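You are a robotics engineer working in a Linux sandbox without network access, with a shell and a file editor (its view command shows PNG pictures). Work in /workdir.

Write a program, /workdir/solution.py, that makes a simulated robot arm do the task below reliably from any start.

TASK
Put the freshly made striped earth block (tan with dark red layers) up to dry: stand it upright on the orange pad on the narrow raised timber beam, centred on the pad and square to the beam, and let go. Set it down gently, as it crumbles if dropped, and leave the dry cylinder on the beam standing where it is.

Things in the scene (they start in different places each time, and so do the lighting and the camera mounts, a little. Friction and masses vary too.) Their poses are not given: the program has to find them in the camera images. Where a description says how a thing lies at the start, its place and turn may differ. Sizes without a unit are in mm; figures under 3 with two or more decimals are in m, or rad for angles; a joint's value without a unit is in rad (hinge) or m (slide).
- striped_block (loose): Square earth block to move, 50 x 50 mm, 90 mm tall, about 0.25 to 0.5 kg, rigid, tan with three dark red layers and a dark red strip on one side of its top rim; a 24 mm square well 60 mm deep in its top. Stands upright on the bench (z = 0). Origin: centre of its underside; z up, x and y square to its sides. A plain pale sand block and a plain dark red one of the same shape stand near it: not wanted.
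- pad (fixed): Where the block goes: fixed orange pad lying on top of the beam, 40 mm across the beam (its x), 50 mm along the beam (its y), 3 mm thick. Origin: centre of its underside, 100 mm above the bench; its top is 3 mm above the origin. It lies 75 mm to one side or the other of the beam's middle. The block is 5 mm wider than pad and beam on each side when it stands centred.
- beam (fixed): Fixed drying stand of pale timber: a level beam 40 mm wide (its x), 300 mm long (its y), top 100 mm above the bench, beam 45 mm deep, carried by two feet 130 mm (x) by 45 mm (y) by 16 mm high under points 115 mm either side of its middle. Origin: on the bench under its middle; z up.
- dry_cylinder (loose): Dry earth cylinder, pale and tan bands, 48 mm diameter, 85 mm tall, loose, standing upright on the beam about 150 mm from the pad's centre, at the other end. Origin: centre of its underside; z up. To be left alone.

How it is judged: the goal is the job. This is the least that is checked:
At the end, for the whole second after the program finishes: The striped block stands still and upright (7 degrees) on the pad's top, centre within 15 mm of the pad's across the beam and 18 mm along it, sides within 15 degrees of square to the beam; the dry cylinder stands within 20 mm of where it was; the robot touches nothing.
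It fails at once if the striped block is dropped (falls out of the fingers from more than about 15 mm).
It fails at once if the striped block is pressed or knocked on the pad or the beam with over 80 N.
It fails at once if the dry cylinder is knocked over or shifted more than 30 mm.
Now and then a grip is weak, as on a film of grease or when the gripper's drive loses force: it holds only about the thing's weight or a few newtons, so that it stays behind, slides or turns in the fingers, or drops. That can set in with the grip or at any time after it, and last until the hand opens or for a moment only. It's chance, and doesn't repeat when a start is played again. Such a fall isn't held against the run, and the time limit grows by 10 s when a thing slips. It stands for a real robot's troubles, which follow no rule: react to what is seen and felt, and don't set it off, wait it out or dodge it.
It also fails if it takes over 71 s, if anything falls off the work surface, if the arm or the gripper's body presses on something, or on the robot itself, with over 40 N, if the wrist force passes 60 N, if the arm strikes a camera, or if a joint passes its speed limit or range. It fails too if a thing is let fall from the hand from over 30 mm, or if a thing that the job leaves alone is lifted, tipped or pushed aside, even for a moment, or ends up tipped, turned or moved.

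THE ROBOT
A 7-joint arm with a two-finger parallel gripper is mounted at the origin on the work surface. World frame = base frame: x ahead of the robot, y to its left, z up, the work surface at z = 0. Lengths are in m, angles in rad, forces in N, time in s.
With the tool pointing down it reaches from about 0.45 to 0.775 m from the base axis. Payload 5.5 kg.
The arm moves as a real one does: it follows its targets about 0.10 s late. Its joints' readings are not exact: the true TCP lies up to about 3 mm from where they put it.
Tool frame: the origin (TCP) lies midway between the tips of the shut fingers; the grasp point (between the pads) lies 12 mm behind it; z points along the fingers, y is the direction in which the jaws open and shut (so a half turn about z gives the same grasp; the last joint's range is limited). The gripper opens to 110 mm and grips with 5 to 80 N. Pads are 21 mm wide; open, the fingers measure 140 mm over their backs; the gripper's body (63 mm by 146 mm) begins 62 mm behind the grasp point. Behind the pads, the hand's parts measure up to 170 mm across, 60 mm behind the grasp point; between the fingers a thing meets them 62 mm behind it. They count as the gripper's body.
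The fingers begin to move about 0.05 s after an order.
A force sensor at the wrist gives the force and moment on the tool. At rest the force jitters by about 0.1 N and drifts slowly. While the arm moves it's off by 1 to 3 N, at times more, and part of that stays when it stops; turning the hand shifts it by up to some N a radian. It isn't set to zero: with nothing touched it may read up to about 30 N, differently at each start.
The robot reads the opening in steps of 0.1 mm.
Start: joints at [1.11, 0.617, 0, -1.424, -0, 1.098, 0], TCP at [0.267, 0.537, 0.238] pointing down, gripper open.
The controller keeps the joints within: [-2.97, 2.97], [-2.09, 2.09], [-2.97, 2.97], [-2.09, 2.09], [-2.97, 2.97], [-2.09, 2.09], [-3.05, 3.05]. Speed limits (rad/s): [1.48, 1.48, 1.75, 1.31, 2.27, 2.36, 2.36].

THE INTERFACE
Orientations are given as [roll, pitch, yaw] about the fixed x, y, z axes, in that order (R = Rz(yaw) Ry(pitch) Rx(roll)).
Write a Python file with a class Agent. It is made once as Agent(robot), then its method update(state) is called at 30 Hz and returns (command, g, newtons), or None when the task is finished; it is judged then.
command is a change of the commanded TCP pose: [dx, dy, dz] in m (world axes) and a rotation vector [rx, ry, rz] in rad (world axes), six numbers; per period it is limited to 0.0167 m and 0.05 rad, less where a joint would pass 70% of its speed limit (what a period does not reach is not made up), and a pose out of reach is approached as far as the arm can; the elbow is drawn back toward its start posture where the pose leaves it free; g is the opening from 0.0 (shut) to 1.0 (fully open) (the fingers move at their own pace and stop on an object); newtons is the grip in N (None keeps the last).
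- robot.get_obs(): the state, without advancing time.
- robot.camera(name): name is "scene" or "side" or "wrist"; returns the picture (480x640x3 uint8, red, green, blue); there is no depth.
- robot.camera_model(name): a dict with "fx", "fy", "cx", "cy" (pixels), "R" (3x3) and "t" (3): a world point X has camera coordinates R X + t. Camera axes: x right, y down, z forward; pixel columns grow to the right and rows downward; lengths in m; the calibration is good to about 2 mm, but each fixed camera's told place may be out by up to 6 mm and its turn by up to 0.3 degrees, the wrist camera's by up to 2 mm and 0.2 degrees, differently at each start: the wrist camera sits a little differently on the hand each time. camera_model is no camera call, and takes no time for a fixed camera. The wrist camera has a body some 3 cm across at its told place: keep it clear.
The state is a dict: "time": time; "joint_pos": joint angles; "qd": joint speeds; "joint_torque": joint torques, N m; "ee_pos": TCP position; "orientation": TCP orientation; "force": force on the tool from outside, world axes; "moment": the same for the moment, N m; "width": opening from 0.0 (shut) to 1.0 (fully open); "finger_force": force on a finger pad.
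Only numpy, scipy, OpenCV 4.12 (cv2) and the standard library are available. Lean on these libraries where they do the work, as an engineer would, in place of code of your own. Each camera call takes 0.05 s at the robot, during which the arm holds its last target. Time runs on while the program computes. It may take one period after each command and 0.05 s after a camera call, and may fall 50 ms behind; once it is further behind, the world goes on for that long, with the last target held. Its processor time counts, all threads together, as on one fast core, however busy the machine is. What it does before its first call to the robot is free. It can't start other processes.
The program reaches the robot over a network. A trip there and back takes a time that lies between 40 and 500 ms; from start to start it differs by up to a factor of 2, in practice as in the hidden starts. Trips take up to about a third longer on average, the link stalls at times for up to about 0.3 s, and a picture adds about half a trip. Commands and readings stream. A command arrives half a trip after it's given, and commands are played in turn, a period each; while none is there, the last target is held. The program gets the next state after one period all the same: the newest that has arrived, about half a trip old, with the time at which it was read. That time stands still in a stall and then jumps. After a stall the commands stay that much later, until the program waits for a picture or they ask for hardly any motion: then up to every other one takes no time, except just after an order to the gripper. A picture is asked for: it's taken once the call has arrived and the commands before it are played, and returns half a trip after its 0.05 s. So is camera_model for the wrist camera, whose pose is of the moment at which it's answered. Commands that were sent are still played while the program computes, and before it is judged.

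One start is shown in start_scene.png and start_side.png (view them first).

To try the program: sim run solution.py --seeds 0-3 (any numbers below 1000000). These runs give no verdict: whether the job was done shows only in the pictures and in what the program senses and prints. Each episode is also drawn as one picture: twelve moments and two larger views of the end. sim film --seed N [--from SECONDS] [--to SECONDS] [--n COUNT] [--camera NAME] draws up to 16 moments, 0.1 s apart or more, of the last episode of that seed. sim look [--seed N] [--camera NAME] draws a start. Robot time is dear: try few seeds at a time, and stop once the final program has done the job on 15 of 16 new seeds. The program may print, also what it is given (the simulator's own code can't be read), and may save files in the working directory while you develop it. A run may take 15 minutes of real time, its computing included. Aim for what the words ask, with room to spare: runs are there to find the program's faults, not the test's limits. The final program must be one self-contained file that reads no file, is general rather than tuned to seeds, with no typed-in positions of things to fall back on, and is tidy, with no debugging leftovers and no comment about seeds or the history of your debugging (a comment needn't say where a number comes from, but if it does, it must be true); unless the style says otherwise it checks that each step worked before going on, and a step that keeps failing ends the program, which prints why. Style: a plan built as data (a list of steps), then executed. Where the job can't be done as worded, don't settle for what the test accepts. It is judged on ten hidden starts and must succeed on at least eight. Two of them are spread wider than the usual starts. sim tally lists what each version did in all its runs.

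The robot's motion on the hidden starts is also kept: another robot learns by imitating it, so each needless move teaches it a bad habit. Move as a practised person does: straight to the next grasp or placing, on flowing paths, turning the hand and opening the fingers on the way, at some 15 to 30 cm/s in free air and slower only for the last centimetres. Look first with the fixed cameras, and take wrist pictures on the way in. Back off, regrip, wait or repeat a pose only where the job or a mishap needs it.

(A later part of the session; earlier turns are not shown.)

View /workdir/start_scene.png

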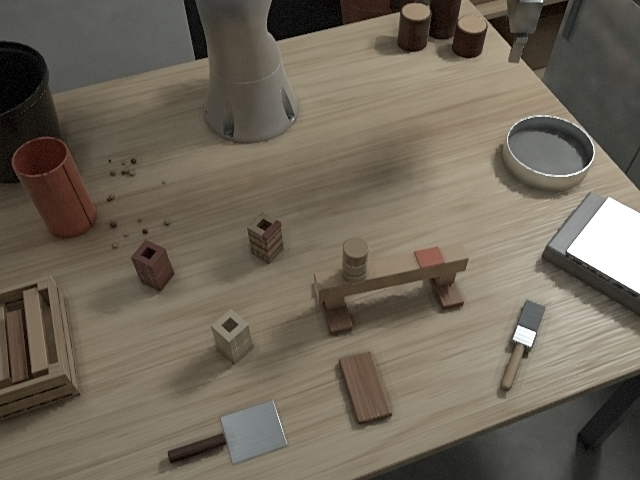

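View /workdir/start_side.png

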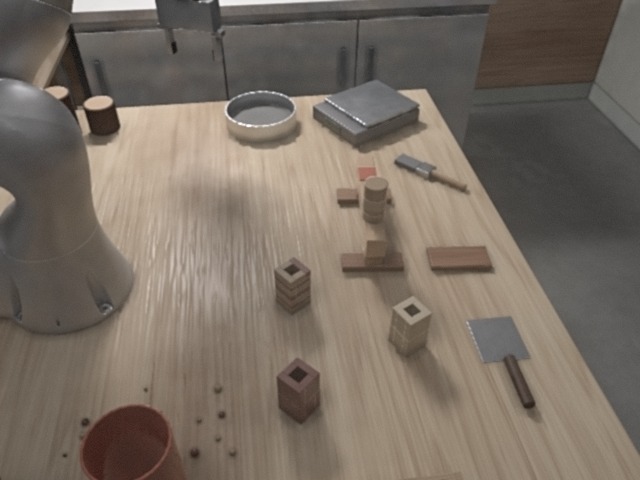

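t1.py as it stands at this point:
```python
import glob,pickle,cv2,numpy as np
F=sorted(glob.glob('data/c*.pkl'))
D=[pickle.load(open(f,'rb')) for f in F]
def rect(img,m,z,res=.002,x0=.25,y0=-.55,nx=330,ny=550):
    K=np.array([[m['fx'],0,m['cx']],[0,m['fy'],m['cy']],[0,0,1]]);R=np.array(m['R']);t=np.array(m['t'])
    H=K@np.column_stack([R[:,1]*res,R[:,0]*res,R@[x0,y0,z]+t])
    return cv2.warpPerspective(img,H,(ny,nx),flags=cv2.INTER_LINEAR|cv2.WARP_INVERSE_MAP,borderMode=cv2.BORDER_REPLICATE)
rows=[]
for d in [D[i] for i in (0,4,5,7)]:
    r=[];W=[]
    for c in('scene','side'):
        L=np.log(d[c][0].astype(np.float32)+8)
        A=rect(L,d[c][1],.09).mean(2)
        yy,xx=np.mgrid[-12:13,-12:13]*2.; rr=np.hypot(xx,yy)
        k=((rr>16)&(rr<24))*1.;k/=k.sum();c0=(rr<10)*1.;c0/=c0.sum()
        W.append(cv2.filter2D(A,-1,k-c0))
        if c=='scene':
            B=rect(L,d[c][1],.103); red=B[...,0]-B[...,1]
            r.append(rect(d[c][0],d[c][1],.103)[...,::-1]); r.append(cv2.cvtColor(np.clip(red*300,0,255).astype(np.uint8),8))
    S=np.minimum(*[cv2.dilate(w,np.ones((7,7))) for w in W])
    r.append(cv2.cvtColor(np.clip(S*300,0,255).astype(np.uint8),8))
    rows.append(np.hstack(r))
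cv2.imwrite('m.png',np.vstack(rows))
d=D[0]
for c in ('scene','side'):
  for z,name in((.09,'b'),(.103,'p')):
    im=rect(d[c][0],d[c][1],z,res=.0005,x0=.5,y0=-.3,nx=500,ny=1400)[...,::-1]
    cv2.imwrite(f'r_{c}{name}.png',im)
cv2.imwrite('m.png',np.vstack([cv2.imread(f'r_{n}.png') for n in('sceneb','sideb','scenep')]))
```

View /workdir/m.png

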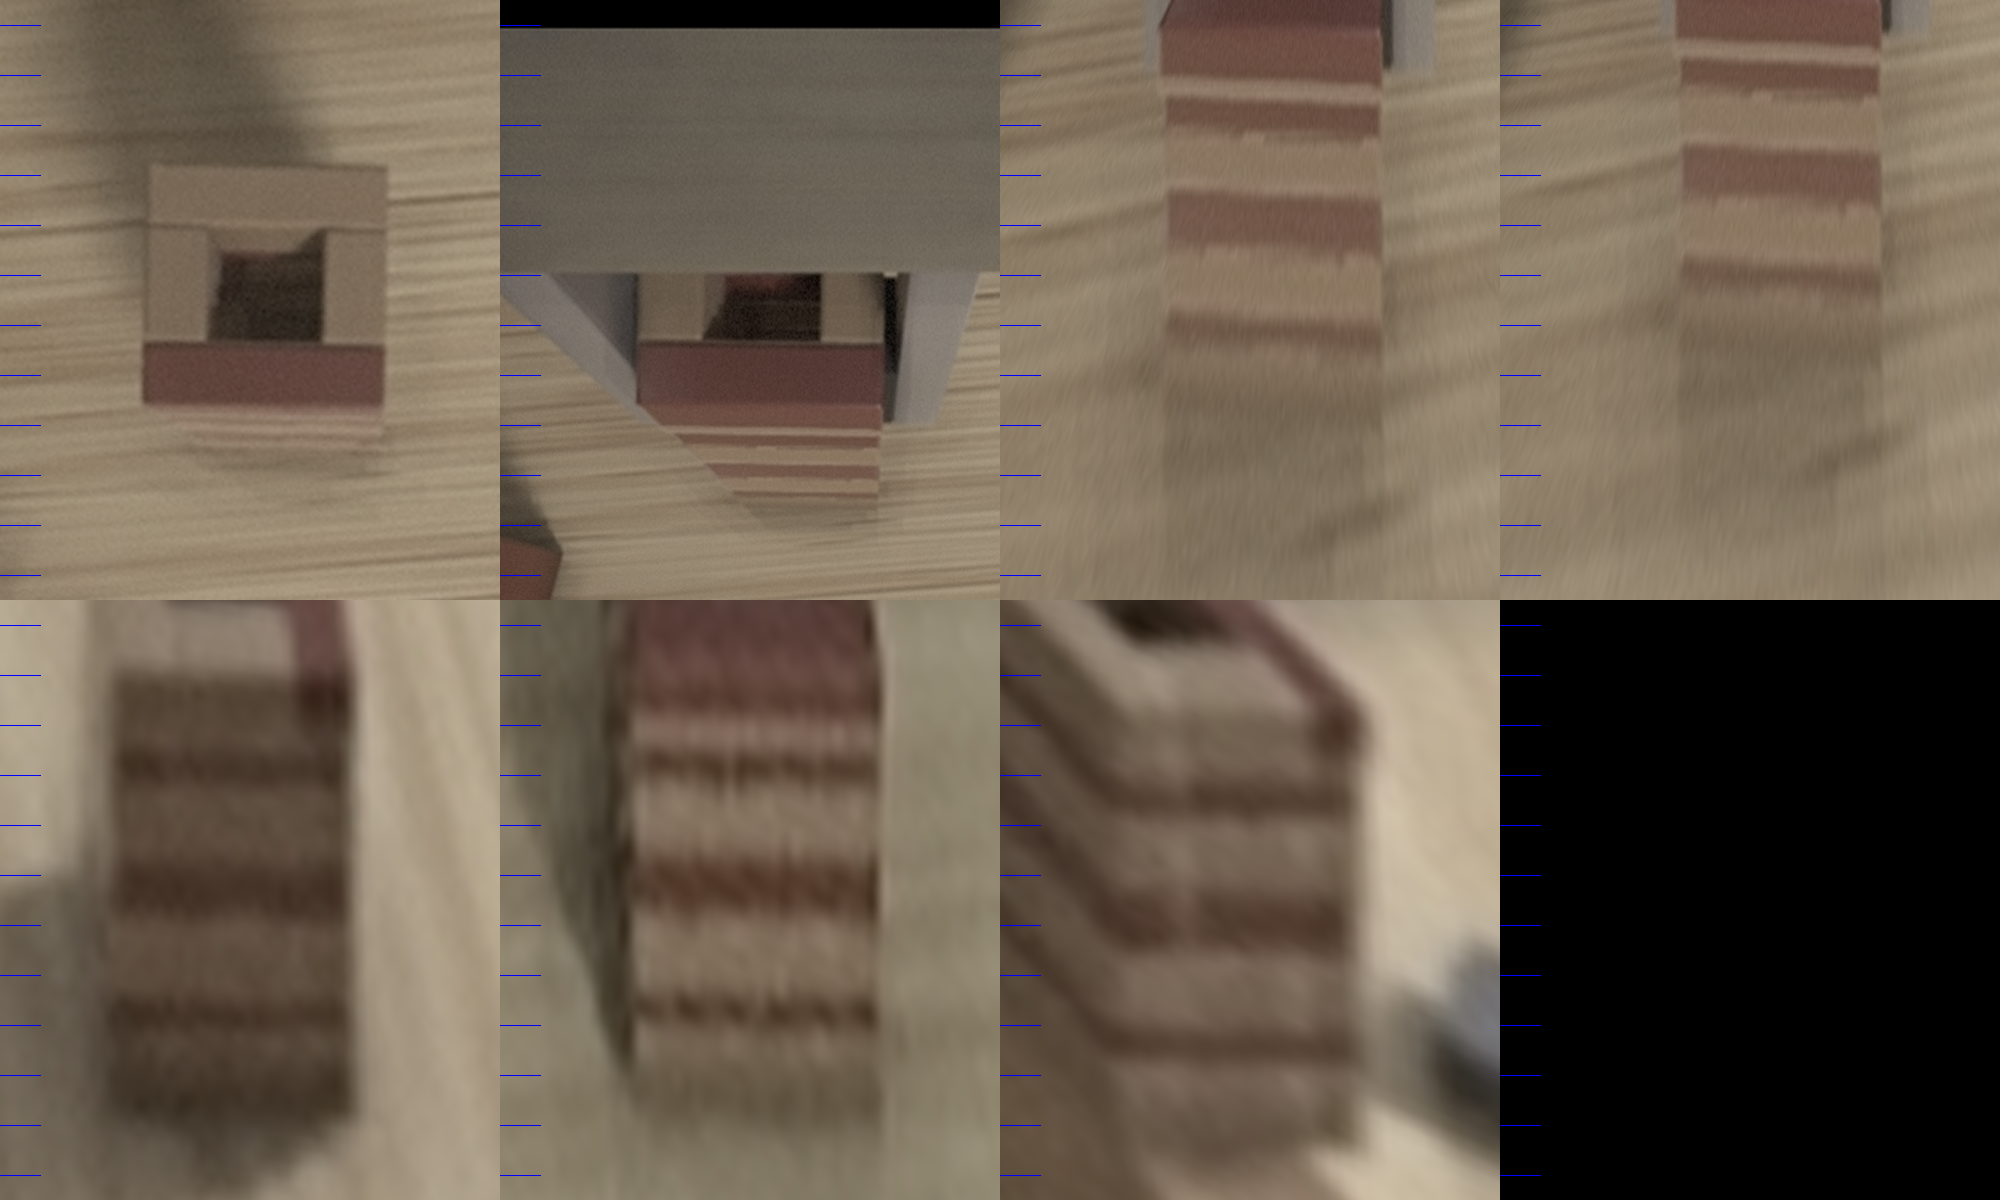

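```bash
cd /workdir; cat > solution.py <<'E'
"""Stand the striped earth block on the orange pad of the drying beam.

Things are found by fitting edge models of them to the pictures: first in the
fixed cameras, then in the wrist camera on the way in.  The job is the list PLAN
at the end of the file; each step checks its result and names the step to go on
with if the check fails.  Poses are 4x4 matrices, units are m, rad, N and s.
"""
from collections import Counter, namedtuple
from itertools import product

import cv2
import numpy as np
from scipy.interpolate import BPoly
from scipy.ndimage import maximum_filter
from scipy.spatial.transform import Rotation

cv2.setNumThreads(1)

# The things
BLOCK_HALF, BLOCK_HEIGHT, WELL_HALF = 0.025, 0.090, 0.012
LAYERS = ((0.019, 0.025), (0.042, 0.053), (0.068, 0.075))    # heights of the red layers
STRIP_DEPTH = 0.010
PAD_TOP = 0.103
PAD_HALF = (0.020, 0.025)
BEAM_MIDDLE, CYLINDER_PLACE = 0.075, 0.150                   # along the beam from the pad

# The robot
PERIOD = 1 / 30
FULL_OPENING = 0.110
GRASP_POINT = 0.012                                          # behind the TCP
SHOULDER, UPPER_ARM, FOREARM, WRIST_TO_TCP = 0.36, 0.42, 0.40, 0.2835
JOINT_RANGE = np.array([2.97, 2.09, 2.97, 2.09, 2.97, 2.09, 3.05])
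JOINT_SPEED = np.array([1.48, 1.48, 1.75, 1.31, 2.27, 2.36, 2.36])

# How the job is done
TRAVEL_SPEED, TURN_SPEED, CREEP_SPEED = 0.28, 1.0, 0.002
OPENING = 0.080
CARRY_GRIP = 35.0
SET_DOWN_GRIP = 13.0        # light enough for the block to yield in the fingers on contact
STAND_OFF = 0.100           # from the grasp back to where the wrist picture is taken
HOVER = 0.048               # of the block over the pad's level for the wrist picture
TOUCH_FORCE, BUMP_FORCE = 3.5, 8.0
MAX_TRIES = 4

UP = np.array([0.0, 0.0, 1.0])


class Failed(Exception):
    """A step's check did not pass."""


class Slipped(Failed):
    """The block is no longer between the fingers."""


# ------------------------------------------------------------------ geometry

def pose(xyz=(0, 0, 0), rotvec=(0, 0, 0)):
    """Pose, or stack of poses, from position and rotation vector."""
    xyz, rotvec = np.broadcast_arrays(np.asarray(xyz, float), np.asarray(rotvec, float))
    T = np.zeros(xyz.shape[:-1] + (4, 4))
    T[..., :3, :3] = Rotation.from_rotvec(rotvec.copy()).as_matrix()
    T[..., :3, 3] = xyz
    T[..., 3, 3] = 1
    return T


def apply(T, points):
    return points @ np.swapaxes(T[..., :3, :3], -1, -2) + T[..., None, :3, 3]


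def inverse(T):
    return np.linalg.inv(T)


def turn_between(A, B):
    """Rotation vector, in world axes, that turns pose A into pose B."""
    return Rotation.from_matrix(B[..., :3, :3] @ np.swapaxes(A[..., :3, :3], -1, -2)).as_rotvec()


def distance(A, B):
    return np.linalg.norm(A[:3, 3] - B[:3, 3])


def box_points(low, high, spacing=1.0):
    """Points on the surface of a box; by default its corners."""
    axes = [np.linspace(a, b, int(np.ceil((b - a) / spacing)) + 1) for a, b in zip(low, high)]
    points = np.array(list(product(*axes)))
    return points[(np.isclose(points, low) | np.isclose(points, high)).any(1)]


QUARTER_TURNS = pose(rotvec=np.outer(np.arange(4) * np.pi / 2, UP))
BLOCK_BOX = ((-BLOCK_HALF, -BLOCK_HALF, 0), (BLOCK_HALF, BLOCK_HALF, BLOCK_HEIGHT))
BLOCK_MIDDLE = pose(UP * BLOCK_HEIGHT / 2)


def finger_boxes(opening):
    inner, outer = opening / 2, opening / 2 + 0.015
    return [((-0.012, inner, -0.074), (0.012, outer, 0)), ((-0.012, -outer, -0.074), (0.012, -inner, 0))]


# ------------------------------------------------------------------ edge models
# A model is an array of edge samples, one per row: the point, the way out of
# the outlined patch, the normal of its face, and weights for the expected step in
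# (brightness, redness, yellowness) from outside to inside; zeros accept any step.

ANY, DARK, DARK_RED, ORANGE = (0, 0, 0), (-0.8, 0, 0), (-0.8, 2.0, 0), (0, 2.0, 0)


def outline(centre, u, v, colour=ANY, spacing=0.010, only_u=False):
    """Edges of a rectangle with half sides u and v that faces u x v."""
    centre, u, v = (np.array(a, float) for a in (centre, u, v))
    normal = np.cross(u, v) / np.linalg.norm(np.cross(u, v))
    rows = []
    for along, out in [(u, v), (u, -v)] + ([] if only_u else [(v, u), (v, -u)]):
        count = max(2, round(2 * np.linalg.norm(along) / spacing))
        for s in (2 * np.arange(count) + 1) / count - 1:
            rows.append(np.r_[centre + out + s * along, out / np.linalg.norm(out), normal, colour])
    return np.array(rows)


def turned(model, turns):
    return np.vstack([np.hstack([model[:, i:i + 3] @ T[:3, :3].T for i in (0, 3, 6)] + [model[:, 9:]])
                      for T in turns])


def side_band(low, high, colour, **options):
    """A band across the block's +x side."""
    return outline((BLOCK_HALF, 0, (low + high) / 2), (0, BLOCK_HALF, 0), (0, 0, (high - low) / 2),
                   colour, **options)


def top_square(half, colour, spacing):
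    return outline(UP * BLOCK_HEIGHT, (half, 0, 0), (0, half, 0), colour, spacing)


def stand_model():
    """The beam and its feet in the pad's frame, whose y points to the cylinder."""
    parts = [outline((0, BEAM_MIDDLE, -0.003), (0.02, 0, 0), (0, 0.15, 0), spacing=0.02)]
    for side in (-1, 1):
        parts.append(outline((side * 0.02, BEAM_MIDDLE, -0.0255), (0, side * 0.15, 0), (0, 0, 0.0225),
                             spacing=0.03))
        foot = outline((0, BEAM_MIDDLE + side * 0.115, 0.016 - PAD_TOP), (0.065, 0, 0), (0, 0.0225, 0), DARK_RED)
        parts.append(foot[np.abs(foot[:, 0]) > 0.025])
    return np.vstack(parts)


PLAIN_BLOCK = np.vstack([top_square(WELL_HALF, DARK, 0.005), top_square(BLOCK_HALF, ANY, 0.008),
                         turned(side_band(0, BLOCK_HEIGHT, ANY, spacing=0.022), QUARTER_TURNS)])
STRIPES = turned(np.vstack([side_band(*layer, DARK_RED, spacing=0.013, only_u=True) for layer in LAYERS]),
                 QUARTER_TURNS)
STRIP = np.vstack([outline(((BLOCK_HALF + WELL_HALF) / 2, 0, BLOCK_HEIGHT), ((BLOCK_HALF - WELL_HALF) / 2, 0, 0),
                           (0, BLOCK_HALF, 0), DARK_RED, 0.008),
                   side_band(BLOCK_HEIGHT - STRIP_DEPTH, BLOCK_HEIGHT, DARK_RED, only_u=True)])
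LAYERED_BLOCK = np.vstack([PLAIN_BLOCK, STRIPES])
STRIPED_BLOCK = np.vstack([LAYERED_BLOCK, STRIP])
PAD = outline((0, 0, 0), (PAD_HALF[0], 0, 0), (0, PAD_HALF[1], 0), ORANGE, 0.004)
STAND = np.vstack([PAD, stand_model()])


# ------------------------------------------------------------------ vision

MAP_CORNER, MAP_SIZE, MAP_CELL = np.array([0.25, -0.60]), (320, 600), 0.002    # the bench within reach


class View:
    """A picture with its camera; `covered` marks the pixels that the hand hides."""

    def __init__(self, image, intrinsics, camera_pose, covered=None):
        self.K, self.to_camera, self.eye = intrinsics, inverse(camera_pose), camera_pose[:3, 3]
        logs = np.log(cv2.GaussianBlur(image.astype(np.float32), (0, 0), 0.7) + 8)
        mix = np.float32([[1 / 3, 1 / 3, 1 / 3], [1, -1, 0], [0, 1, -1]])
        clear = np.ones(image.shape[:2], np.float32) if covered is None else np.float32(covered == 0)
        self.channels = np.dstack([cv2.transform(logs, mix), clear])

    def sample(self, pixels):
        return cv2.remap(self.channels, pixels.astype(np.float32), None, cv2.INTER_LINEAR)

    def score(self, model, poses, reach=0.0):
        """For each pose, the mean agreement (up to 1) of the visible edges with the picture."""
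        T = (self.to_camera @ poses).astype(np.float32)
        model = model.astype(np.float32)
        turn = np.swapaxes(T[:, :3, :3], 1, 2)
        points = apply(T, model[:, :3])
        facing = -np.einsum("mnk,mnk->mn", model[:, 6:9] @ turn, points) / np.linalg.norm(points, axis=2)
        pixels = project(self.K, points)
        out = project(self.K, points + 0.001 * (model[:, 3:6] @ turn)) - pixels
        out *= np.maximum(reach / 0.001, 1.1 / (np.linalg.norm(out, axis=2, keepdims=True) + 1e-6))
        inside, outside = self.sample(pixels - out), self.sample(pixels + out)
        step = (inside - outside)[..., :3]
        signed = np.einsum("mnk,nk->mn", step, model[:, 9:])
        unsigned = np.sqrt(step ** 2 @ np.float32([1, 6, 6]))
        agreement = np.tanh(np.where(model[:, 9:].any(1), signed, unsigned) / 0.35)
        weight = np.clip(5 * facing - 0.5, 0, 1) * (np.minimum(inside[..., 3], outside[..., 3]) > 0.99)
        return (agreement * weight).sum(1) / (weight.sum(1) + 0.05 * len(model))

    def fit(self, model, start, frame, spans, steps, rounds=3):
        """Best pose and its score, searched coarse to fine along and about the axes of `frame`."""
        spans, steps = np.array(spans, float), np.array(steps, float)
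        best = np.zeros(6)
        for _ in range(rounds + 1):
            counts = np.round(spans / steps).astype(int)
            axes = [b + s * np.arange(-n, n + 1) for b, s, n in zip(best, steps, counts)]
            grid = np.stack(np.meshgrid(*axes), -1).reshape(-1, 6)
            poses = frame @ pose(grid[:, :3], grid[:, 3:]) @ inverse(frame) @ start
            pick = np.argmax(self.score(model, poses, 0.75 * steps[0]))
            best, steps = grid[pick], steps / 2
            spans = np.where(spans > 0, steps, 0)
        return poses[pick], self.score(model, poses[pick][None], 0.001)[0]

    def fit_level(self, model, start, shift, turn, step=0.004, turn_step=0.12, rounds=3):
        """Fit of a thing that may shift on its support and turn about the vertical."""
        frame = pose(apply(start, model[:, :3]).mean(0))
        return self.fit(model, start, frame, (shift, shift, 0, 0, 0, turn),
                        (step, step, 1, 1, 1, turn_step), rounds)

    def plan_view(self, height):
        """The channels laid out on the level plane at `height`: x down the rows, y along them."""
        plane = np.array([[0, MAP_CELL, MAP_CORNER[0]], [MAP_CELL, 0, MAP_CORNER[1]], [0, 0, height], [0, 0, 1]])
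        return cv2.warpPerspective(self.channels, self.K @ self.to_camera[:3] @ plane, MAP_SIZE[::-1],
                                   flags=cv2.INTER_LINEAR | cv2.WARP_INVERSE_MAP)


def project(K, points):
    K = K.astype(points.dtype)
    return points[..., :2] / np.maximum(points[..., 2:], 0.005) * np.diag(K)[:2] + K[:2, 2]


def peaks(response, plan, count):
    """Map cells and bench positions of the strongest peaks that lie well within the picture."""
    response = response * (cv2.erode(plan[..., 3].copy(), np.ones((21, 21))) > 0.99)
    cells = np.argwhere((response == maximum_filter(response, 21)) & (response > 0))
    cells = cells[np.argsort(-response[tuple(cells.T)])[:count]]
    return [(tuple(cell), MAP_CORNER + MAP_CELL * cell) for cell in cells]


def spot_response(channel, inner, ring):
    """By how much a disc exceeds the ring around it, in the direction where it does so least."""
    size = 2 * round(inner / MAP_CELL) + 1
    centre, around = cv2.blur(channel, (size, size)), cv2.blur(channel, (3, 3))
    shifts = [np.round(ring / MAP_CELL * np.array([np.cos(a), np.sin(a)])).astype(int)
              for a in np.arange(8) * np.pi / 4]
    return centre - np.max([np.roll(around, shift, (0, 1)) for shift in shifts], 0)


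def standing_guesses(view):
    """Places where a block might stand, by the dark well in its top."""
    plan = view.plan_view(BLOCK_HEIGHT)
    return [pose((*xy, 0)) for _, xy in peaks(spot_response(-plan[..., 0], 0.007, 0.020), plan, 5)]


def lying_guesses(view):
    """Poses in which the block might lie on its side, by the layers on its upper face."""
    plan = view.plan_view(2 * BLOCK_HALF)
    redness = plan[..., :3] @ np.float32(DARK_RED)
    x, y = np.mgrid[-22:23, -22:23] * MAP_CELL
    pitch = (sum(LAYERS[2]) - sum(LAYERS[0])) / 4
    angles, responses = np.arange(12) * np.pi / 12, []
    for angle in angles:
        along, across = x * np.cos(angle) + y * np.sin(angle), y * np.cos(angle) - x * np.sin(angle)
        face = (np.abs(along) < 1.5 * pitch) & (np.abs(across) < 0.8 * BLOCK_HALF)
        wave = np.cos(2 * np.pi * along / pitch)
        responses.append(cv2.filter2D(redness, -1, (wave - wave[face].mean()) * face))
    guesses = []
    for cell, xy in peaks(np.max(responses, 0), plan, 3):
        angle = angles[np.argmax([response[cell] for response in responses])]
        guesses += [pose((*xy, BLOCK_HALF), UP * (angle + flip)) @ pose(rotvec=(0, np.pi / 2, 0))
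                    @ inverse(BLOCK_MIDDLE) for flip in (0, np.pi)]
    return guesses


def fit_in_all(views, model, start):
    """Mean pose and score over the views, each fitted apart because their calibrations differ.

    Also returns each view's own pose.  With three views the worst is left out: the arm may hide the thing.
    """
    fits = [(view, *view.fit_level(model, start, 0.012, 0.06, turn_step=0.06, rounds=2)) for view in views]
    fits = sorted(fits, key=lambda fit: -fit[2])[:2]
    weights = np.array([max(score, 0.01) ** 2 for _, _, score in fits])
    mean = pose(np.average([T[:3, 3] for _, T, _ in fits], 0, weights),
                np.average([turn_between(start, T) for _, T, _ in fits], 0, weights))
    mean[:3, :3] = mean[:3, :3] @ start[:3, :3]
    return mean, np.mean([score for _, _, score in fits]), fits


Sighting = namedtuple("Sighting", "pose shape stripes")


def find_blocks(views, fallen=False, also=()):
    """The blocks in sight, best first, with scores for their shape and for the stripes."""
    starts = list(also)
    for view in views:
        rough = [view.fit_level(PLAIN_BLOCK, guess, 0.004, 0.78, turn_step=0.13, rounds=1)
                 for guess in standing_guesses(view)]
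        if fallen:
            rough += [view.fit_level(LAYERED_BLOCK, guess, 0.009, 0.2, 0.003, 0.1, rounds=1)
                      for guess in lying_guesses(view)]
        for T, score in sorted(rough, key=lambda fit: -fit[1]):
            if score > 0.25 and all(distance(T, other) > 0.02 for other in starts):
                starts.append(T)
    found = []
    for start in starts:
        T, shape, fits = fit_in_all(views, PLAIN_BLOCK if start[2, 2] > 0.5 else LAYERED_BLOCK, start)
        stripes = np.mean([max(view.score(STRIPES, pose(np.outer((-2, 0, 2), 0.001 * T[:3, 2])) @ own, 0.003))
                           for view, own, _ in fits])
        found.append(Sighting(T, shape, stripes))
    return sorted(found, key=lambda block: -block.shape)


def striped_one(blocks):
    best = max(blocks, key=lambda block: block.shape + block.stripes, default=None)
    if best is None or best.shape < 0.25 or best.stripes < 0.2:
        raise Failed("the striped block is not in sight")
    return best.pose


def find_pad(views):
    """Pose of the pad's top, with y along the beam toward the cylinder."""
    rough = []
    for view in views:
        plan = view.plan_view(PAD_TOP)
        for _, xy in peaks(spot_response(plan[..., 1].copy(), 0.014, 0.038), plan, 3):
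            guess = pose((*xy, PAD_TOP))
            rough.append(view.fit(STAND, guess, guess, (0, 0, 0, 0, 0, np.pi), (0.006, 1, 1, 1, 1, 0.04), 0))
    fits = [fit_in_all(views, STAND, T) for T, _ in sorted(rough, key=lambda fit: -fit[1])[:3]]
    pad, score, _ = max(fits, key=lambda fit: fit[1], default=(None, 0, None))
    if score < 0.3:
        raise Failed("the pad is not in sight")
    return pad


# ------------------------------------------------------------------ motion planning

def joints_for(hands):
    """Joint angles, elbow up, for a stack of hand poses."""
    x, y, z = (hands[:, :3, 3] - WRIST_TO_TCP * hands[:, :3, 2] - SHOULDER * UP).T
    bend = np.arccos(np.clip((x * x + y * y + z * z - UPPER_ARM ** 2 - FOREARM ** 2)
                             / (2 * UPPER_ARM * FOREARM), -1, 1))
    base = np.arctan2(y, x)
    lean = np.arctan2(np.hypot(x, y), z) - np.arctan2(FOREARM * np.sin(bend), UPPER_ARM + FOREARM * np.cos(bend))
    forearm = Rotation.from_euler("ZY", np.c_[base, lean + bend])
    wrist = (forearm.inv() * Rotation.from_matrix(hands[:, :3, :3])).as_euler("ZYZ")
    return np.c_[base, lean, 0 * base, -bend, wrist]


def orientations_for(q):
    return (Rotation.from_euler("ZY", np.c_[q[:, 0], q[:, 1] - q[:, 3]])
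            * Rotation.from_euler("ZYZ", q[:, 4:])).as_matrix()


def within_reach(hands):
    """Whether the poses keep off the joint limits, a straight elbow and a straight wrist."""
    q = joints_for(hands)
    return (np.abs(q) < JOINT_RANGE - 0.08).all() and (q[:, 3] < -0.2).all() and (q[:, 5] > 0.25).all()


def joint_travel(A, B):
    return np.abs(np.diff(joints_for(np.array([A, B])), axis=0)).sum()


def curve(start, goal, via=(), turn_from=0.0, turn_until=0.9):
    """Poses along a Bezier curve; the hand turns between two shares of its length, as the joints would."""
    control = np.array([start[:3, 3], *via, goal[:3, 3]])
    points = BPoly(control[:, None], [0, 1])(np.linspace(0, 1, 61))
    along = np.r_[0, np.cumsum(np.linalg.norm(np.diff(points, axis=0), axis=1) + 1e-9)]
    share = np.clip((along / along[-1] - turn_from) / (turn_until - turn_from), 0, 1)[:, None]
    first, last = joints_for(np.array([start, goal]))
    path = pose(points)
    path[:, :3, :3] = orientations_for(first + (last - first) * share ** 2 * (3 - 2 * share))
    return path


def path_length(path):
    return np.linalg.norm(np.diff(path[:, :3, 3], axis=0), axis=1).sum()


def timed(path, end_speed, ramp):
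    """The path as one pose per period, with smooth ramps and slowed to `end_speed` toward its end."""
    index = np.linspace(0, len(path) - 1, 8 * len(path))
    path = interpolate(path, index)
    lengths = np.linalg.norm(np.diff(path[:, :3, 3], axis=0), axis=1)
    speed = np.minimum(TRAVEL_SPEED, end_speed + 5 * np.cumsum(lengths[::-1])[::-1])
    turns = np.linalg.norm(turn_between(path[:-1], path[1:]), axis=1)
    joints = (np.abs(np.diff(joints_for(path), axis=0)) / (0.5 * JOINT_SPEED)).max(1)
    clock = np.r_[0, np.cumsum(np.max([lengths / speed, turns / TURN_SPEED, joints], 0) + 1e-9)]
    pace = np.convolve(np.ones(int(clock[-1] / PERIOD) + 1), np.hanning(round(ramp / PERIOD) + 2)[1:-1])
    return interpolate(path, np.interp(np.cumsum(pace) / pace.sum() * clock[-1], clock, np.arange(len(path))))


def interpolate(path, index):
    low = np.minimum(index.astype(int), len(path) - 2)
    share = (index - low)[:, None]
    A, B = path[low], path[low + 1]
    between = pose(A[:, :3, 3] + share * (B - A)[:, :3, 3], share * turn_between(A, B))
    between[:, :3, :3] = between[:, :3, :3] @ A[:, :3, :3]
    return between


Obstacle = namedtuple("Obstacle", "frame half margin")
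BENCH = Obstacle(pose((0, 0, -1)), (3, 3, 1), 0.02)


def stand_obstacles(pad, cylinder_height):
    beam = Obstacle(pad @ pose((0, BEAM_MIDDLE, -PAD_TOP / 2)), (0.02, 0.15, PAD_TOP / 2), 0.025)
    feet = [Obstacle(pad @ pose((0, BEAM_MIDDLE + side * 0.115, -PAD_TOP)), (0.065, 0.0225, 0.016), 0.02)
            for side in (-1, 1)]
    cylinder = Obstacle(pad @ pose((0, CYLINDER_PLACE, 0)), (0.026, 0.030, cylinder_height), 0.035)
    return [beam, *feet, cylinder]


def block_obstacle(block):
    return Obstacle(block @ BLOCK_MIDDLE, (BLOCK_HALF, BLOCK_HALF, BLOCK_HEIGHT / 2), 0.025)


def gaps(poses, points, obstacles):
    """Distance from a moving cloud of points to each obstacle (columns) at each pose (rows)."""
    columns = []
    for obstacle in obstacles:
        beyond = np.abs(apply(inverse(obstacle.frame) @ poses, points)) - obstacle.half
        columns.append((np.linalg.norm(np.maximum(beyond, 0), axis=2) + np.minimum(beyond.max(2), 0)).min(1))
    return np.array(columns).T


def keeps_clear(path, points, obstacles):
    """Whether the path keeps each obstacle's margin, or as much of it as its two ends have."""
    gap = gaps(path[::2], points, obstacles)
    return (gap > np.min([[o.margin for o in obstacles], gap[0], gap[-1]], 0) - 0.003).all()


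def routes(start, goal, lift):
    """Flowing paths from start to goal that set off upward if `lift`, with their extra costs, cheapest first."""
    a, b = start[:3, 3], goal[:3, 3]
    level = (b - a) * (1, 1, 0)
    sideways = np.cross(UP, level) / (np.linalg.norm(level) + 1e-6)
    options = []
    for arch, swerve in product((0, 0.03, 0.07, 0.13), (0, -0.06, 0.06, -0.13, 0.13, -0.22, 0.22)):
        height = max(a[2], b[2]) + arch
        over = np.r_[a[:2], height]
        via = [a + 0.7 * (over - a), over] if lift else [over + 0.3 * level]
        via += [over + 0.45 * level + swerve * sideways, over + 0.9 * level + 0.6 * swerve * sideways]
        options.append((arch + 0.4 * abs(swerve), via))
    return sorted(options, key=lambda option: option[0])


def grasps_of(block):
    """Hand poses in the block's frame: from straight above or, if it lies, slanting in over its top end."""
    standing = block[2, 2] > 0.5
    height, slants = (0.062, (0,)) if standing else (0.052, np.radians((35, -35, 45, -45, 60, -60)))
    for turn, slant in product(QUARTER_TURNS, slants):
        grasp = (pose(UP * height) @ turn @ pose(rotvec=(0, np.pi + slant, 0)) @ pose(UP * GRASP_POINT))
        hand = block @ grasp
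        if abs(hand[2, 1]) < 0.1 and hand[2, 2] < -0.4:
            yield grasp


def placing_error(block, pad):
    """Offset, lean and turn from square of the block relative to the pad."""
    local = inverse(pad) @ block
    turn = (np.arctan2(local[1, 0], local[0, 0]) + np.pi / 4) % (np.pi / 2) - np.pi / 4
    return local[:3, 3], np.arccos(min(local[2, 2], 1)), turn


def well_placed(block, pad):
    offset, lean, turn = placing_error(block, pad)
    return np.abs(offset).max() < 0.007 and lean < 0.1 and abs(turn) < 0.12


# ------------------------------------------------------------------ the robot

class Agent:
    def __init__(self, robot):
        self.robot = robot
        self.state = None
        self.hand = None                    # commanded pose of the TCP
        self.opening, self.grip_force = FULL_OPENING, CARRY_GRIP
        self.wrist_K = self.wrist_mount = self.hand_points = None
        self.block = self.pad = None        # latest poses
        self.neighbours = []
        self.grasp = None                   # hand in the block's frame
        self.quarter = None                 # which way round the block goes on the pad
        self.touch_doubt = 0.0              # how far off the expected height of contact may be
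        self.job = self.execute(PLAN)

    def update(self, state):
        self.state = state
        if self.hand is None:
            self.hand = self.measured_hand()
        target = next(self.job, None)
        if target is None:
            return None
        command = np.r_[target[:3, 3] - self.hand[:3, 3], turn_between(self.hand, target)]
        self.hand = target
        return command, self.opening / FULL_OPENING, self.grip_force

    def execute(self, plan):
        """Run the steps, yielding one hand pose per period."""
        steps, failures = {step.name: step for step in plan}, Counter()
        step = plan[0]
        while step:
            try:
                yield from step.action(self) or ()
                step = steps.get(step.then)
            except Failed as failure:
                print(f"{self.state['time']:.1f} s, {step.name}: {failure}")
                failures[step.name] += 1
                if failures[step.name] >= MAX_TRIES:
                    print(f"Stopped: the step '{step.name}' keeps failing.")
                    return
                step = steps["clear" if isinstance(failure, Slipped) else step.otherwise]
        print("The block stands on the pad.")

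    # -------- senses

    def measured_hand(self):
        return pose(self.state["ee_pos"], Rotation.from_euler("xyz", self.state["orientation"]).as_rotvec())

    def width(self):
        return self.state["width"] * FULL_OPENING

    def check_held(self):
        if self.width() < 2 * BLOCK_HALF - 0.006:
            raise Slipped("the block has slipped out of the fingers")

    def camera(self, name):
        """Intrinsic matrix and pose of a camera."""
        model = self.robot.camera_model(name)
        to_camera = np.eye(4)
        to_camera[:3, :3], to_camera[:3, 3] = model["R"], model["t"]
        return np.array([[model["fx"], 0, model["cx"]], [0, model["fy"], model["cy"]], [0, 0, 1]]), inverse(to_camera)

    def fixed_views(self):
        return [View(self.robot.camera(name), *self.camera(name)) for name in ("scene", "side")]

    def wrist_view(self):
        """Let the arm catch up and take a wrist picture."""
        yield from self.hold(0.15)
        image = self.robot.camera("wrist")
        self.state = self.robot.get_obs()
        self.hand = self.measured_hand()
        return View(image, self.wrist_K, self.hand @ self.wrist_mount, self.covered(self.width()))

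    def covered(self, opening, *more):
        """Mask of the wrist picture's pixels hidden by the hand and by further shapes in its frame."""
        boxes = [((-0.023, -0.1, -0.12), (0.023, 0.1, -0.074)), *finger_boxes(opening + 0.003)]
        mask = np.zeros((480, 640), np.uint8)
        for corners in [box_points(*box) for box in boxes] + list(more):
            pixels = project(self.wrist_K, apply(inverse(self.wrist_mount), corners))
            cv2.fillConvexPoly(mask, cv2.convexHull(pixels.astype(np.int32)), 1)
        return mask

    def sight_block(self, view, expected):
        """Pose of the striped block, resting near where it is expected, from a wrist picture."""
        rough, _ = view.fit_level(LAYERED_BLOCK, expected, 0.018, 0.2, 0.003, 0.1, rounds=1)
        rough = (rough @ QUARTER_TURNS)[np.argmax(view.score(STRIP, rough @ QUARTER_TURNS, 0.002))]
        block, score = view.fit_level(STRIPED_BLOCK, rough, 0.002, 0.05, 0.001, 0.025, rounds=2)
        if score < 0.25:
            raise Failed("the striped block is not where it was expected")
        return block

    def sight_grasp(self, view):
        """Update how the block sits in the fingers."""
        expected = self.hand @ inverse(self.grasp)
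        frame = self.hand @ pose(-UP * GRASP_POINT)
        near, near_score = view.fit(STRIPED_BLOCK, expected, frame, (0.003, 0.003, 0.003, 0, 0, 0),
                                    (0.0015, 0.0015, 0.0015, 1, 1, 1), rounds=2)
        far, far_score = view.fit(STRIPED_BLOCK, near, frame @ pose(UP * 0.015) @ pose(-UP * 0.015),
                                  (0.012, 0, 0.039, 0, 0.6, 0), (0.003, 1, 0.003, 1, 0.1, 1))
        if far_score > near_score + 0.05:
            print(f"{self.state['time']:.1f} s: the block has shifted in the fingers")
            block, self.touch_doubt = far, 0.004
        else:
            block = pose(-UP * (near - expected)[2, 3]) @ near
        if max(near_score, far_score) < 0.2:
            raise Failed("the block in the fingers cannot be made out")
        self.grasp = inverse(block) @ self.hand

    # -------- motion

    def hold(self, seconds):
        for _ in range(round(seconds / PERIOD)):
            yield self.hand

    def wait_for(self, condition, complaint, seconds=3.0):
        for _ in range(round(seconds / PERIOD)):
            if condition():
                return
            yield self.hand
        raise Failed(complaint)

    def follow(self, path, end_speed=TRAVEL_SPEED, ramp=0.45, check=None):
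        """Move along the path; if the check fails, brake along it."""
        poses = timed(path, end_speed, ramp)
        for i, target in enumerate(poses):
            try:
                if check:
                    check()
            except Failed:
                braking = i - 1 + np.cumsum(np.linspace(1, 0, 7)[1:-1])
                yield from interpolate(poses, np.clip(braking, 0, len(poses) - 1)) if i else ()
                raise
            yield target

    def obstacles(self, cylinder_height=0.085):
        return [BENCH, *stand_obstacles(self.pad, cylinder_height), *map(block_obstacle, self.neighbours)]

    def room(self, hand):
        """The hand's least distance from the things beside it; minus infinity if it would touch the bench."""
        gap = gaps(hand[None], self.hand_points, self.obstacles())[0]
        return gap[1:].min() if gap[0] > 0.005 else -np.inf

    def placings(self, grasp):
        """The ways round in which the hand can stand the block on the pad."""
        for quarter in QUARTER_TURNS:
            hand = self.pad @ quarter @ grasp
            if within_reach(np.array([hand, pose(UP * HOVER) @ hand])) and self.room(hand) > 0.02:
                yield quarter, hand

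    # -------- steps

    def survey(self):
        """Find the blocks and the pad with the fixed cameras."""
        self.wrist_K, camera = self.camera("wrist")
        self.wrist_mount = inverse(self.hand) @ camera
        lens = self.wrist_mount[:3, 3]
        boxes = [*finger_boxes(OPENING), ((-0.032, -0.085, -0.14), (0.032, 0.085, -0.072)),
                 (lens - 0.016, lens + 0.016)]
        self.hand_points = np.vstack([box_points(*box, 0.022) for box in boxes]
                                     + [box_points((-0.06, -0.06, -0.34), (0.06, 0.06, -0.17), 0.06)])
        views = self.fixed_views()
        self.pad = find_pad(views)
        blocks = find_blocks(views)
        self.block = striped_one(blocks)
        self.neighbours = [b.pose for b in blocks if distance(b.pose, self.block) > 0.04 and b.shape > 0.3][:2]

    def approach(self):
        """Choose the grasp that has room and needs least turning, and go to stand off from it."""
        options = []
        for grasp in grasps_of(self.block):
            hand = self.block @ grasp
            goal, room = hand @ pose(-UP * STAND_OFF), self.room(hand)
            onward = [joint_travel(hand, placing) for _, placing in self.placings(grasp)]
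            if onward and room > 0.006 and within_reach(np.array([hand, goal, pose(UP * 0.12) @ hand])):
                cost = joint_travel(self.hand, goal) + min(onward) + 150 * max(0, 0.025 - room)
                options.append((cost, grasp, goal))
        obstacles = self.obstacles() + [block_obstacle(self.block)]
        for _, self.grasp, goal in sorted(options, key=lambda option: option[0]):
            for _, via in routes(self.hand, goal, lift=False):
                path = curve(self.hand, goal, via)
                if within_reach(path) and keeps_clear(path, self.hand_points, obstacles):
                    self.opening = OPENING
                    yield from self.follow(path)
                    return
        raise Failed("there is no clear way to grasp the block")

    def reach(self):
        """Refine the block's pose with the wrist camera and put the fingers round it."""
        view = yield from self.wrist_view()
        planned = self.block @ self.grasp
        self.block = self.sight_block(view, self.block)
        self.grasp = min(grasps_of(self.block),
                         key=lambda grasp: np.linalg.norm(turn_between(planned, self.block @ grasp)))
        goal = self.block @ self.grasp
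        rest = self.state["force"]

        def check_free():
            if np.linalg.norm(self.state["force"] - rest) > 12:
                raise Failed("the hand has met something")

        via = [goal[:3, 3] - back * goal[:3, 2] for back in (0.08, 0.05)]
        yield from self.follow(curve(self.hand, goal, via, turn_until=0.55), 0.06, 0.35, check_free)

    def grip(self):
        """Shut the fingers and make sure that they press on something as wide as the block."""
        self.opening, self.grip_force, self.touch_doubt = 0.0, CARRY_GRIP, 0.0015
        yield from self.wait_for(lambda: self.width() < 2 * BLOCK_HALF + 0.003, "the fingers do not close")
        yield from self.wait_for(lambda: self.state["finger_force"] > 0.6 * CARRY_GRIP, "the grip is weak", 0.6)
        self.check_held()

    def carry(self):
        """Take the block to just short of the pad, where the wrist camera sees past it."""
        self.grip_force = CARRY_GRIP
        to_block = inverse(self.grasp)
        covered = self.covered(2 * BLOCK_HALF, apply(to_block, box_points(*BLOCK_BOX)))
        pad_rim = apply(self.pad, PAD[:, :3] + 0.006 * PAD[:, 3:6])
        sagging = apply(to_block, box_points((-BLOCK_HALF, -BLOCK_HALF, -0.02), BLOCK_BOX[1], 0.026))
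        options = []
        for quarter, placing in self.placings(self.grasp):
            for angle in np.arange(12) * np.pi / 6:
                for short in (0.0, 0.035, 0.05, 0.065, 0.08):
                    goal = pose((short * np.cos(angle), short * np.sin(angle), HOVER)) @ placing
                    pixels = project(self.wrist_K, apply(inverse(goal @ self.wrist_mount), pad_rim)).astype(int)
                    inside = (pixels >= 0).all() and (pixels < (640, 480)).all()
                    if inside and covered[pixels[:, 1], pixels[:, 0]].mean() < 0.2:
                        cost = distance(self.hand, goal) + 2 * short + 0.15 * joint_travel(self.hand, placing)
                        options += [(cost + extra, quarter, goal, via)
                                    for extra, via in routes(self.hand, goal, lift=True)]
                        break
        for _, self.quarter, goal, via in sorted(options, key=lambda option: option[0])[:400]:
            path = curve(self.hand, goal, via, turn_from=0.15)
            if (keeps_clear(path, sagging, self.obstacles(cylinder_height=1.0)) and within_reach(path)
                    and keeps_clear(path, self.hand_points, self.obstacles())):
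                yield from self.follow(path, check=self.check_held)
                return
        raise Failed("there is no clear way to the pad")

    def aim(self):
        """See the pad and the held block in one wrist picture."""
        view = yield from self.wrist_view()
        self.check_held()
        self.sight_grasp(view)
        pad, score = view.fit_level(PAD, self.pad, 0.015, 0.08, 0.003, 0.04)
        if score < 0.3:
            raise Failed("the wrist camera does not see the pad")
        self.pad, _ = view.fit_level(STAND, pad, 0.001, 0.02, 0.001, 0.01, rounds=1)

    def lower(self):
        """Come down on the pad, creeping the last bit until the pad takes the block's weight."""
        self.grip_force = SET_DOWN_GRIP
        placing = self.pad @ self.quarter @ self.grasp
        goal = pose(UP * self.touch_doubt) @ placing
        hanging = self.state["force"][2]
        over = np.r_[goal[:2, 3], max(self.hand[2, 3], goal[2, 3] + 0.02)]
        touched = False
        for target in timed(curve(self.hand, goal, [over, over], turn_until=0.6), 0.015, 0.3):
            self.check_held()
            if self.state["force"][2] - hanging > BUMP_FORCE:
                break
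            yield target
        while not touched and self.hand[2, 3] > placing[2, 3] - 0.004 - self.touch_doubt:
            self.check_held()
            touched = self.state["force"][2] - hanging > TOUCH_FORCE
            yield pose(-UP * CREEP_SPEED * PERIOD) @ self.hand
        if not touched or self.state["ee_pos"][2] > placing[2, 3] + 0.003 + self.touch_doubt:
            self.sight_grasp((yield from self.wrist_view()))
            self.check_held()
            if not well_placed(self.hand @ inverse(self.grasp), self.pad):
                raise Failed("the block has not come to stand on the pad")

    def release(self):
        """Open the fingers and draw the hand back."""
        self.opening = OPENING
        yield from self.wait_for(lambda: self.width() > 2 * BLOCK_HALF + 0.008, "the fingers do not open")
        yield from self.follow(curve(self.hand, self.hand @ pose(-UP * 0.085)), ramp=0.35)

    def inspect(self):
        """Check in the wrist camera that the block stands centred and square."""
        view = yield from self.wrist_view()
        self.block = self.sight_block(view, self.pad @ self.quarter)
        offset, _, turn = placing_error(self.block, self.pad)
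        print(f"Seen {1000 * offset[0]:.1f} mm across, {1000 * offset[1]:.1f} mm along "
              f"and {np.degrees(turn):.1f} degrees off the pad.")
        if not well_placed(self.block, self.pad):
            raise Failed("the block stands off the pad's centre")

    def clear(self):
        """After a mishap, open the fingers and rise far enough to look about."""
        self.opening = OPENING
        yield from self.wait_for(lambda: self.width() > OPENING - 0.01, "the fingers do not open")
        if self.hand[2, 3] < 0.24:
            goal = pose(UP * (0.25 - self.hand[2, 3])) @ self.hand
            yield from self.follow(curve(self.hand, goal))

    def search(self):
        """Find the block again, standing or fallen."""
        views = [(yield from self.wrist_view()), *self.fixed_views()]
        self.block = striped_one(find_blocks(views, fallen=True, also=[self.pad]))

    def step_aside(self):
        """Move the arm up and round, out of the cameras' way."""
        goal = pose((0, 0, min(0.04, 0.33 - self.hand[2, 3])), UP * 0.25) @ self.hand
        yield from self.follow(curve(self.hand, goal))


Step = namedtuple("Step", "name action then otherwise")

PLAN = [
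    Step("survey", Agent.survey, then="approach", otherwise="survey"),
    Step("approach", Agent.approach, then="reach", otherwise="search"),
    Step("reach", Agent.reach, then="grip", otherwise="clear"),
    Step("grip", Agent.grip, then="carry", otherwise="clear"),
    Step("carry", Agent.carry, then="aim", otherwise="carry"),
    Step("aim", Agent.aim, then="lower", otherwise="aim"),
    Step("lower", Agent.lower, then="release", otherwise="carry"),
    Step("release", Agent.release, then="inspect", otherwise="release"),
    Step("inspect", Agent.inspect, then=None, otherwise="search"),
    # Only after a mishap
    Step("clear", Agent.clear, then="search", otherwise="clear"),
    Step("search", Agent.search, then="approach", otherwise="step aside"),
    Step("step aside", Agent.step_aside, then="search", otherwise="search"),
]
E
cat > tv.py <<'E'
import glob,pickle,cv2,numpy as np,time
from solution import *
np.set_printoptions(precision=3,suppress=True,linewidth=200)
def mk(img,m,cov=None):
    T=np.eye(4);T[:3,:3]=m['R'];T[:3,3]=m['t']
    return View(img,np.array([[m['fx'],0,m['cx']],[0,m['fy'],m['cy']],[0,0,1]]),inverse(T),cov)
def draw(im,v,model,T,col):
    C=v.to_camera@T;P=apply(C,model[:,:3]);ok=((model[:,6:9]@C[:3,:3].T)*P).sum(1)<0
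    for p in project(v.K,P)[ok]: cv2.circle(im,tuple(int(x) for x in (p*2+.5)),1,col,-1)
yaw=lambda T:np.degrees(np.arctan2(T[1,0],T[0,0]))
if __name__=='__main__':
  out=[]
  for f in sorted(glob.glob('data/c*.pkl')):
    d=pickle.load(open(f,'rb'));t=time.process_time()
    V=[mk(*d[c]) for c in('scene','side')]
    pad=find_pad(V);t1=time.process_time();B=find_blocks(V);t2=time.process_time()
    _,s,fits=fit_in_all(V,STAND,pad)
    print('pad',pad[:2,3],'%.1f'%yaw(pad),[(T[:2,3],round(yaw(T),1),round(float(s),2)) for _,T,s in fits],'t %.2f %.2f'%(t1-t,t2-t1))
    for b in B: print('   ',b.pose[:2,3],'%.0f shape %.2f stripes %.2f'%(yaw(b.pose),b.shape,b.stripes))
    im=cv2.resize(d['scene'][0][...,::-1],None,fx=2,fy=2)
    draw(im,V[0],STAND,pad,(0,255,0));draw(im,V[0],LAYERED_BLOCK,striped_one(B),(255,255,0))
    out.append(im[300:760,200:1100])
  cv2.imwrite('m.png',np.vstack([np.hstack(out[i:i+2]) for i in range(0,8,2)]))
E
OMP_NUM_THREADS=1 python tv.py
```

View /workdir/m.png

```text
pad [0.654 0.18 ] 22.7 [(array([0.656, 0.185]), np.float64(23.6), 0.46), (array([0.652, 0.177]), np.float64(21.9), 0.41)] t 0.38 0.11
    [ 0.608 -0.228] -19 shape 0.71 stripes -0.05
    [ 0.558 -0.099] -7 shape 0.61 stripes 0.52
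    [ 0.475 -0.318] -28 shape 0.43 stripes -0.01
    [0.602 0.521] 42 shape 0.28 stripes 0.04
pad [0.645 0.203] 155.0 [(array([0.646, 0.196]), np.float64(155.0), 0.37), (array([0.643, 0.21 ]), np.float64(155.0), 0.37)] t 0.22 0.10
    [ 0.451 -0.325] 24 shape 0.62 stripes -0.03
    [ 0.469 -0.191] 36 shape 0.57 stripes 0.30
    [ 0.607 -0.22 ] -21 shape 0.53 stripes -0.02
    [0.837 0.24 ] 26 shape 0.21 stripes -0.01
pad [0.428 0.039] -23.1 [(array([0.426, 0.043]), np.float64(-23.1), 0.4), (array([0.429, 0.032]), np.float64(-20.5), 0.3)] t 0.12 0.09
    [ 0.653 -0.26 ] 1 shape 0.66 stripes 0.34
    [ 0.486 -0.294] 42 shape 0.63 stripes -0.05
    [ 0.482 -0.14 ] -12 shape 0.62 stripes -0.03
    [ 0.602 -0.565] 35 shape 0.36 stripes -0.01
pad [0.577 0.205] 4.0 [(array([0.576, 0.208]), np.float64(3.1), 0.4), (array([0.575, 0.19 ]), np.float64(4.0), 0.26)] t 0.21 0.12
    [ 0.617 -0.212] -21 shape 0.75 stripes -0.07
    [ 0.529 -0.255] -2 shape 0.68 stripes 0.52
    [ 0.501 -0.141] 27 shape 0.55 stripes -0.02
    [0.873 0.237] 20 shape 0.27 stripes -0.00
    [0.805 0.165] -10 shape 0.20 stripes 0.00
    [ 0.454 -0.583] 31 shape 0.18 stripes -0.00
pad [0.562 0.209] 157.3 [(array([0.563, 0.213]), np.float64(156.5), 0.41), (array([0.563, 0.199]), np.float64(159.0), 0.23)] t 0.18 0.10
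    [ 0.48  -0.305] 6 shape 0.69 stripes -0.01
    [ 0.615 -0.209] -8 shape 0.59 stripes -0.02
    [ 0.529 -0.188] 12 shape 0.57 stripes 0.28
    [ 0.448 -0.588] 5 shape 0.19 stripes 0.02
pad [0.547 0.165] -12.2 [(array([0.547, 0.163]), np.float64(-11.3), 0.42), (array([0.548, 0.168]), np.float64(-13.0), 0.36)] t 0.12 0.13
    [ 0.468 -0.145] 30 shape 0.69 stripes -0.08
    [ 0.534 -0.261] 39 shape 0.55 stripes 0.31
    [ 0.456 -0.306] 17 shape 0.53 stripes 0.03
    [0.629 0.285] 30 shape 0.25 stripes 0.02
    [0.606 0.223] -15 shape 0.25 stripes 0.00
    [ 0.766 -0.124] -36 shape 0.18 stripes 0.00
    [ 0.449 -0.587] 33 shape 0.17 stripes 0.00
pad [0.432 0.07 ] -7.0 [(array([0.431, 0.061]), np.float64(-6.1), 0.4), (array([0.43 , 0.067]), np.float64(-8.7), 0.32)] t 0.29 0.12
    [ 0.46  -0.344] -26 shape 0.72 stripes -0.06
    [ 0.707 -0.133] -8 shape 0.56 stripes 0.35
    [ 0.493 -0.103] 33 shape 0.54 stripes -0.03
    [0.402 0.135] 8 shape 0.24 stripes 0.04
    [0.872 0.266] 14 shape 0.21 stripes 0.01
    [0.814 0.199] -15 shape 0.17 stripes 0.00
Traceback (most recent call last):
  File "/workdir/tv.py", line 16, in <module>
    pad=find_pad(V);t1=time.process_time();B=find_blocks(V);t2=time.process_time()
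  File "/workdir/solution.py", line 328, in find_pad
    raise Failed("the pad is not in sight")
solution.Failed: the pad is not in sight
```

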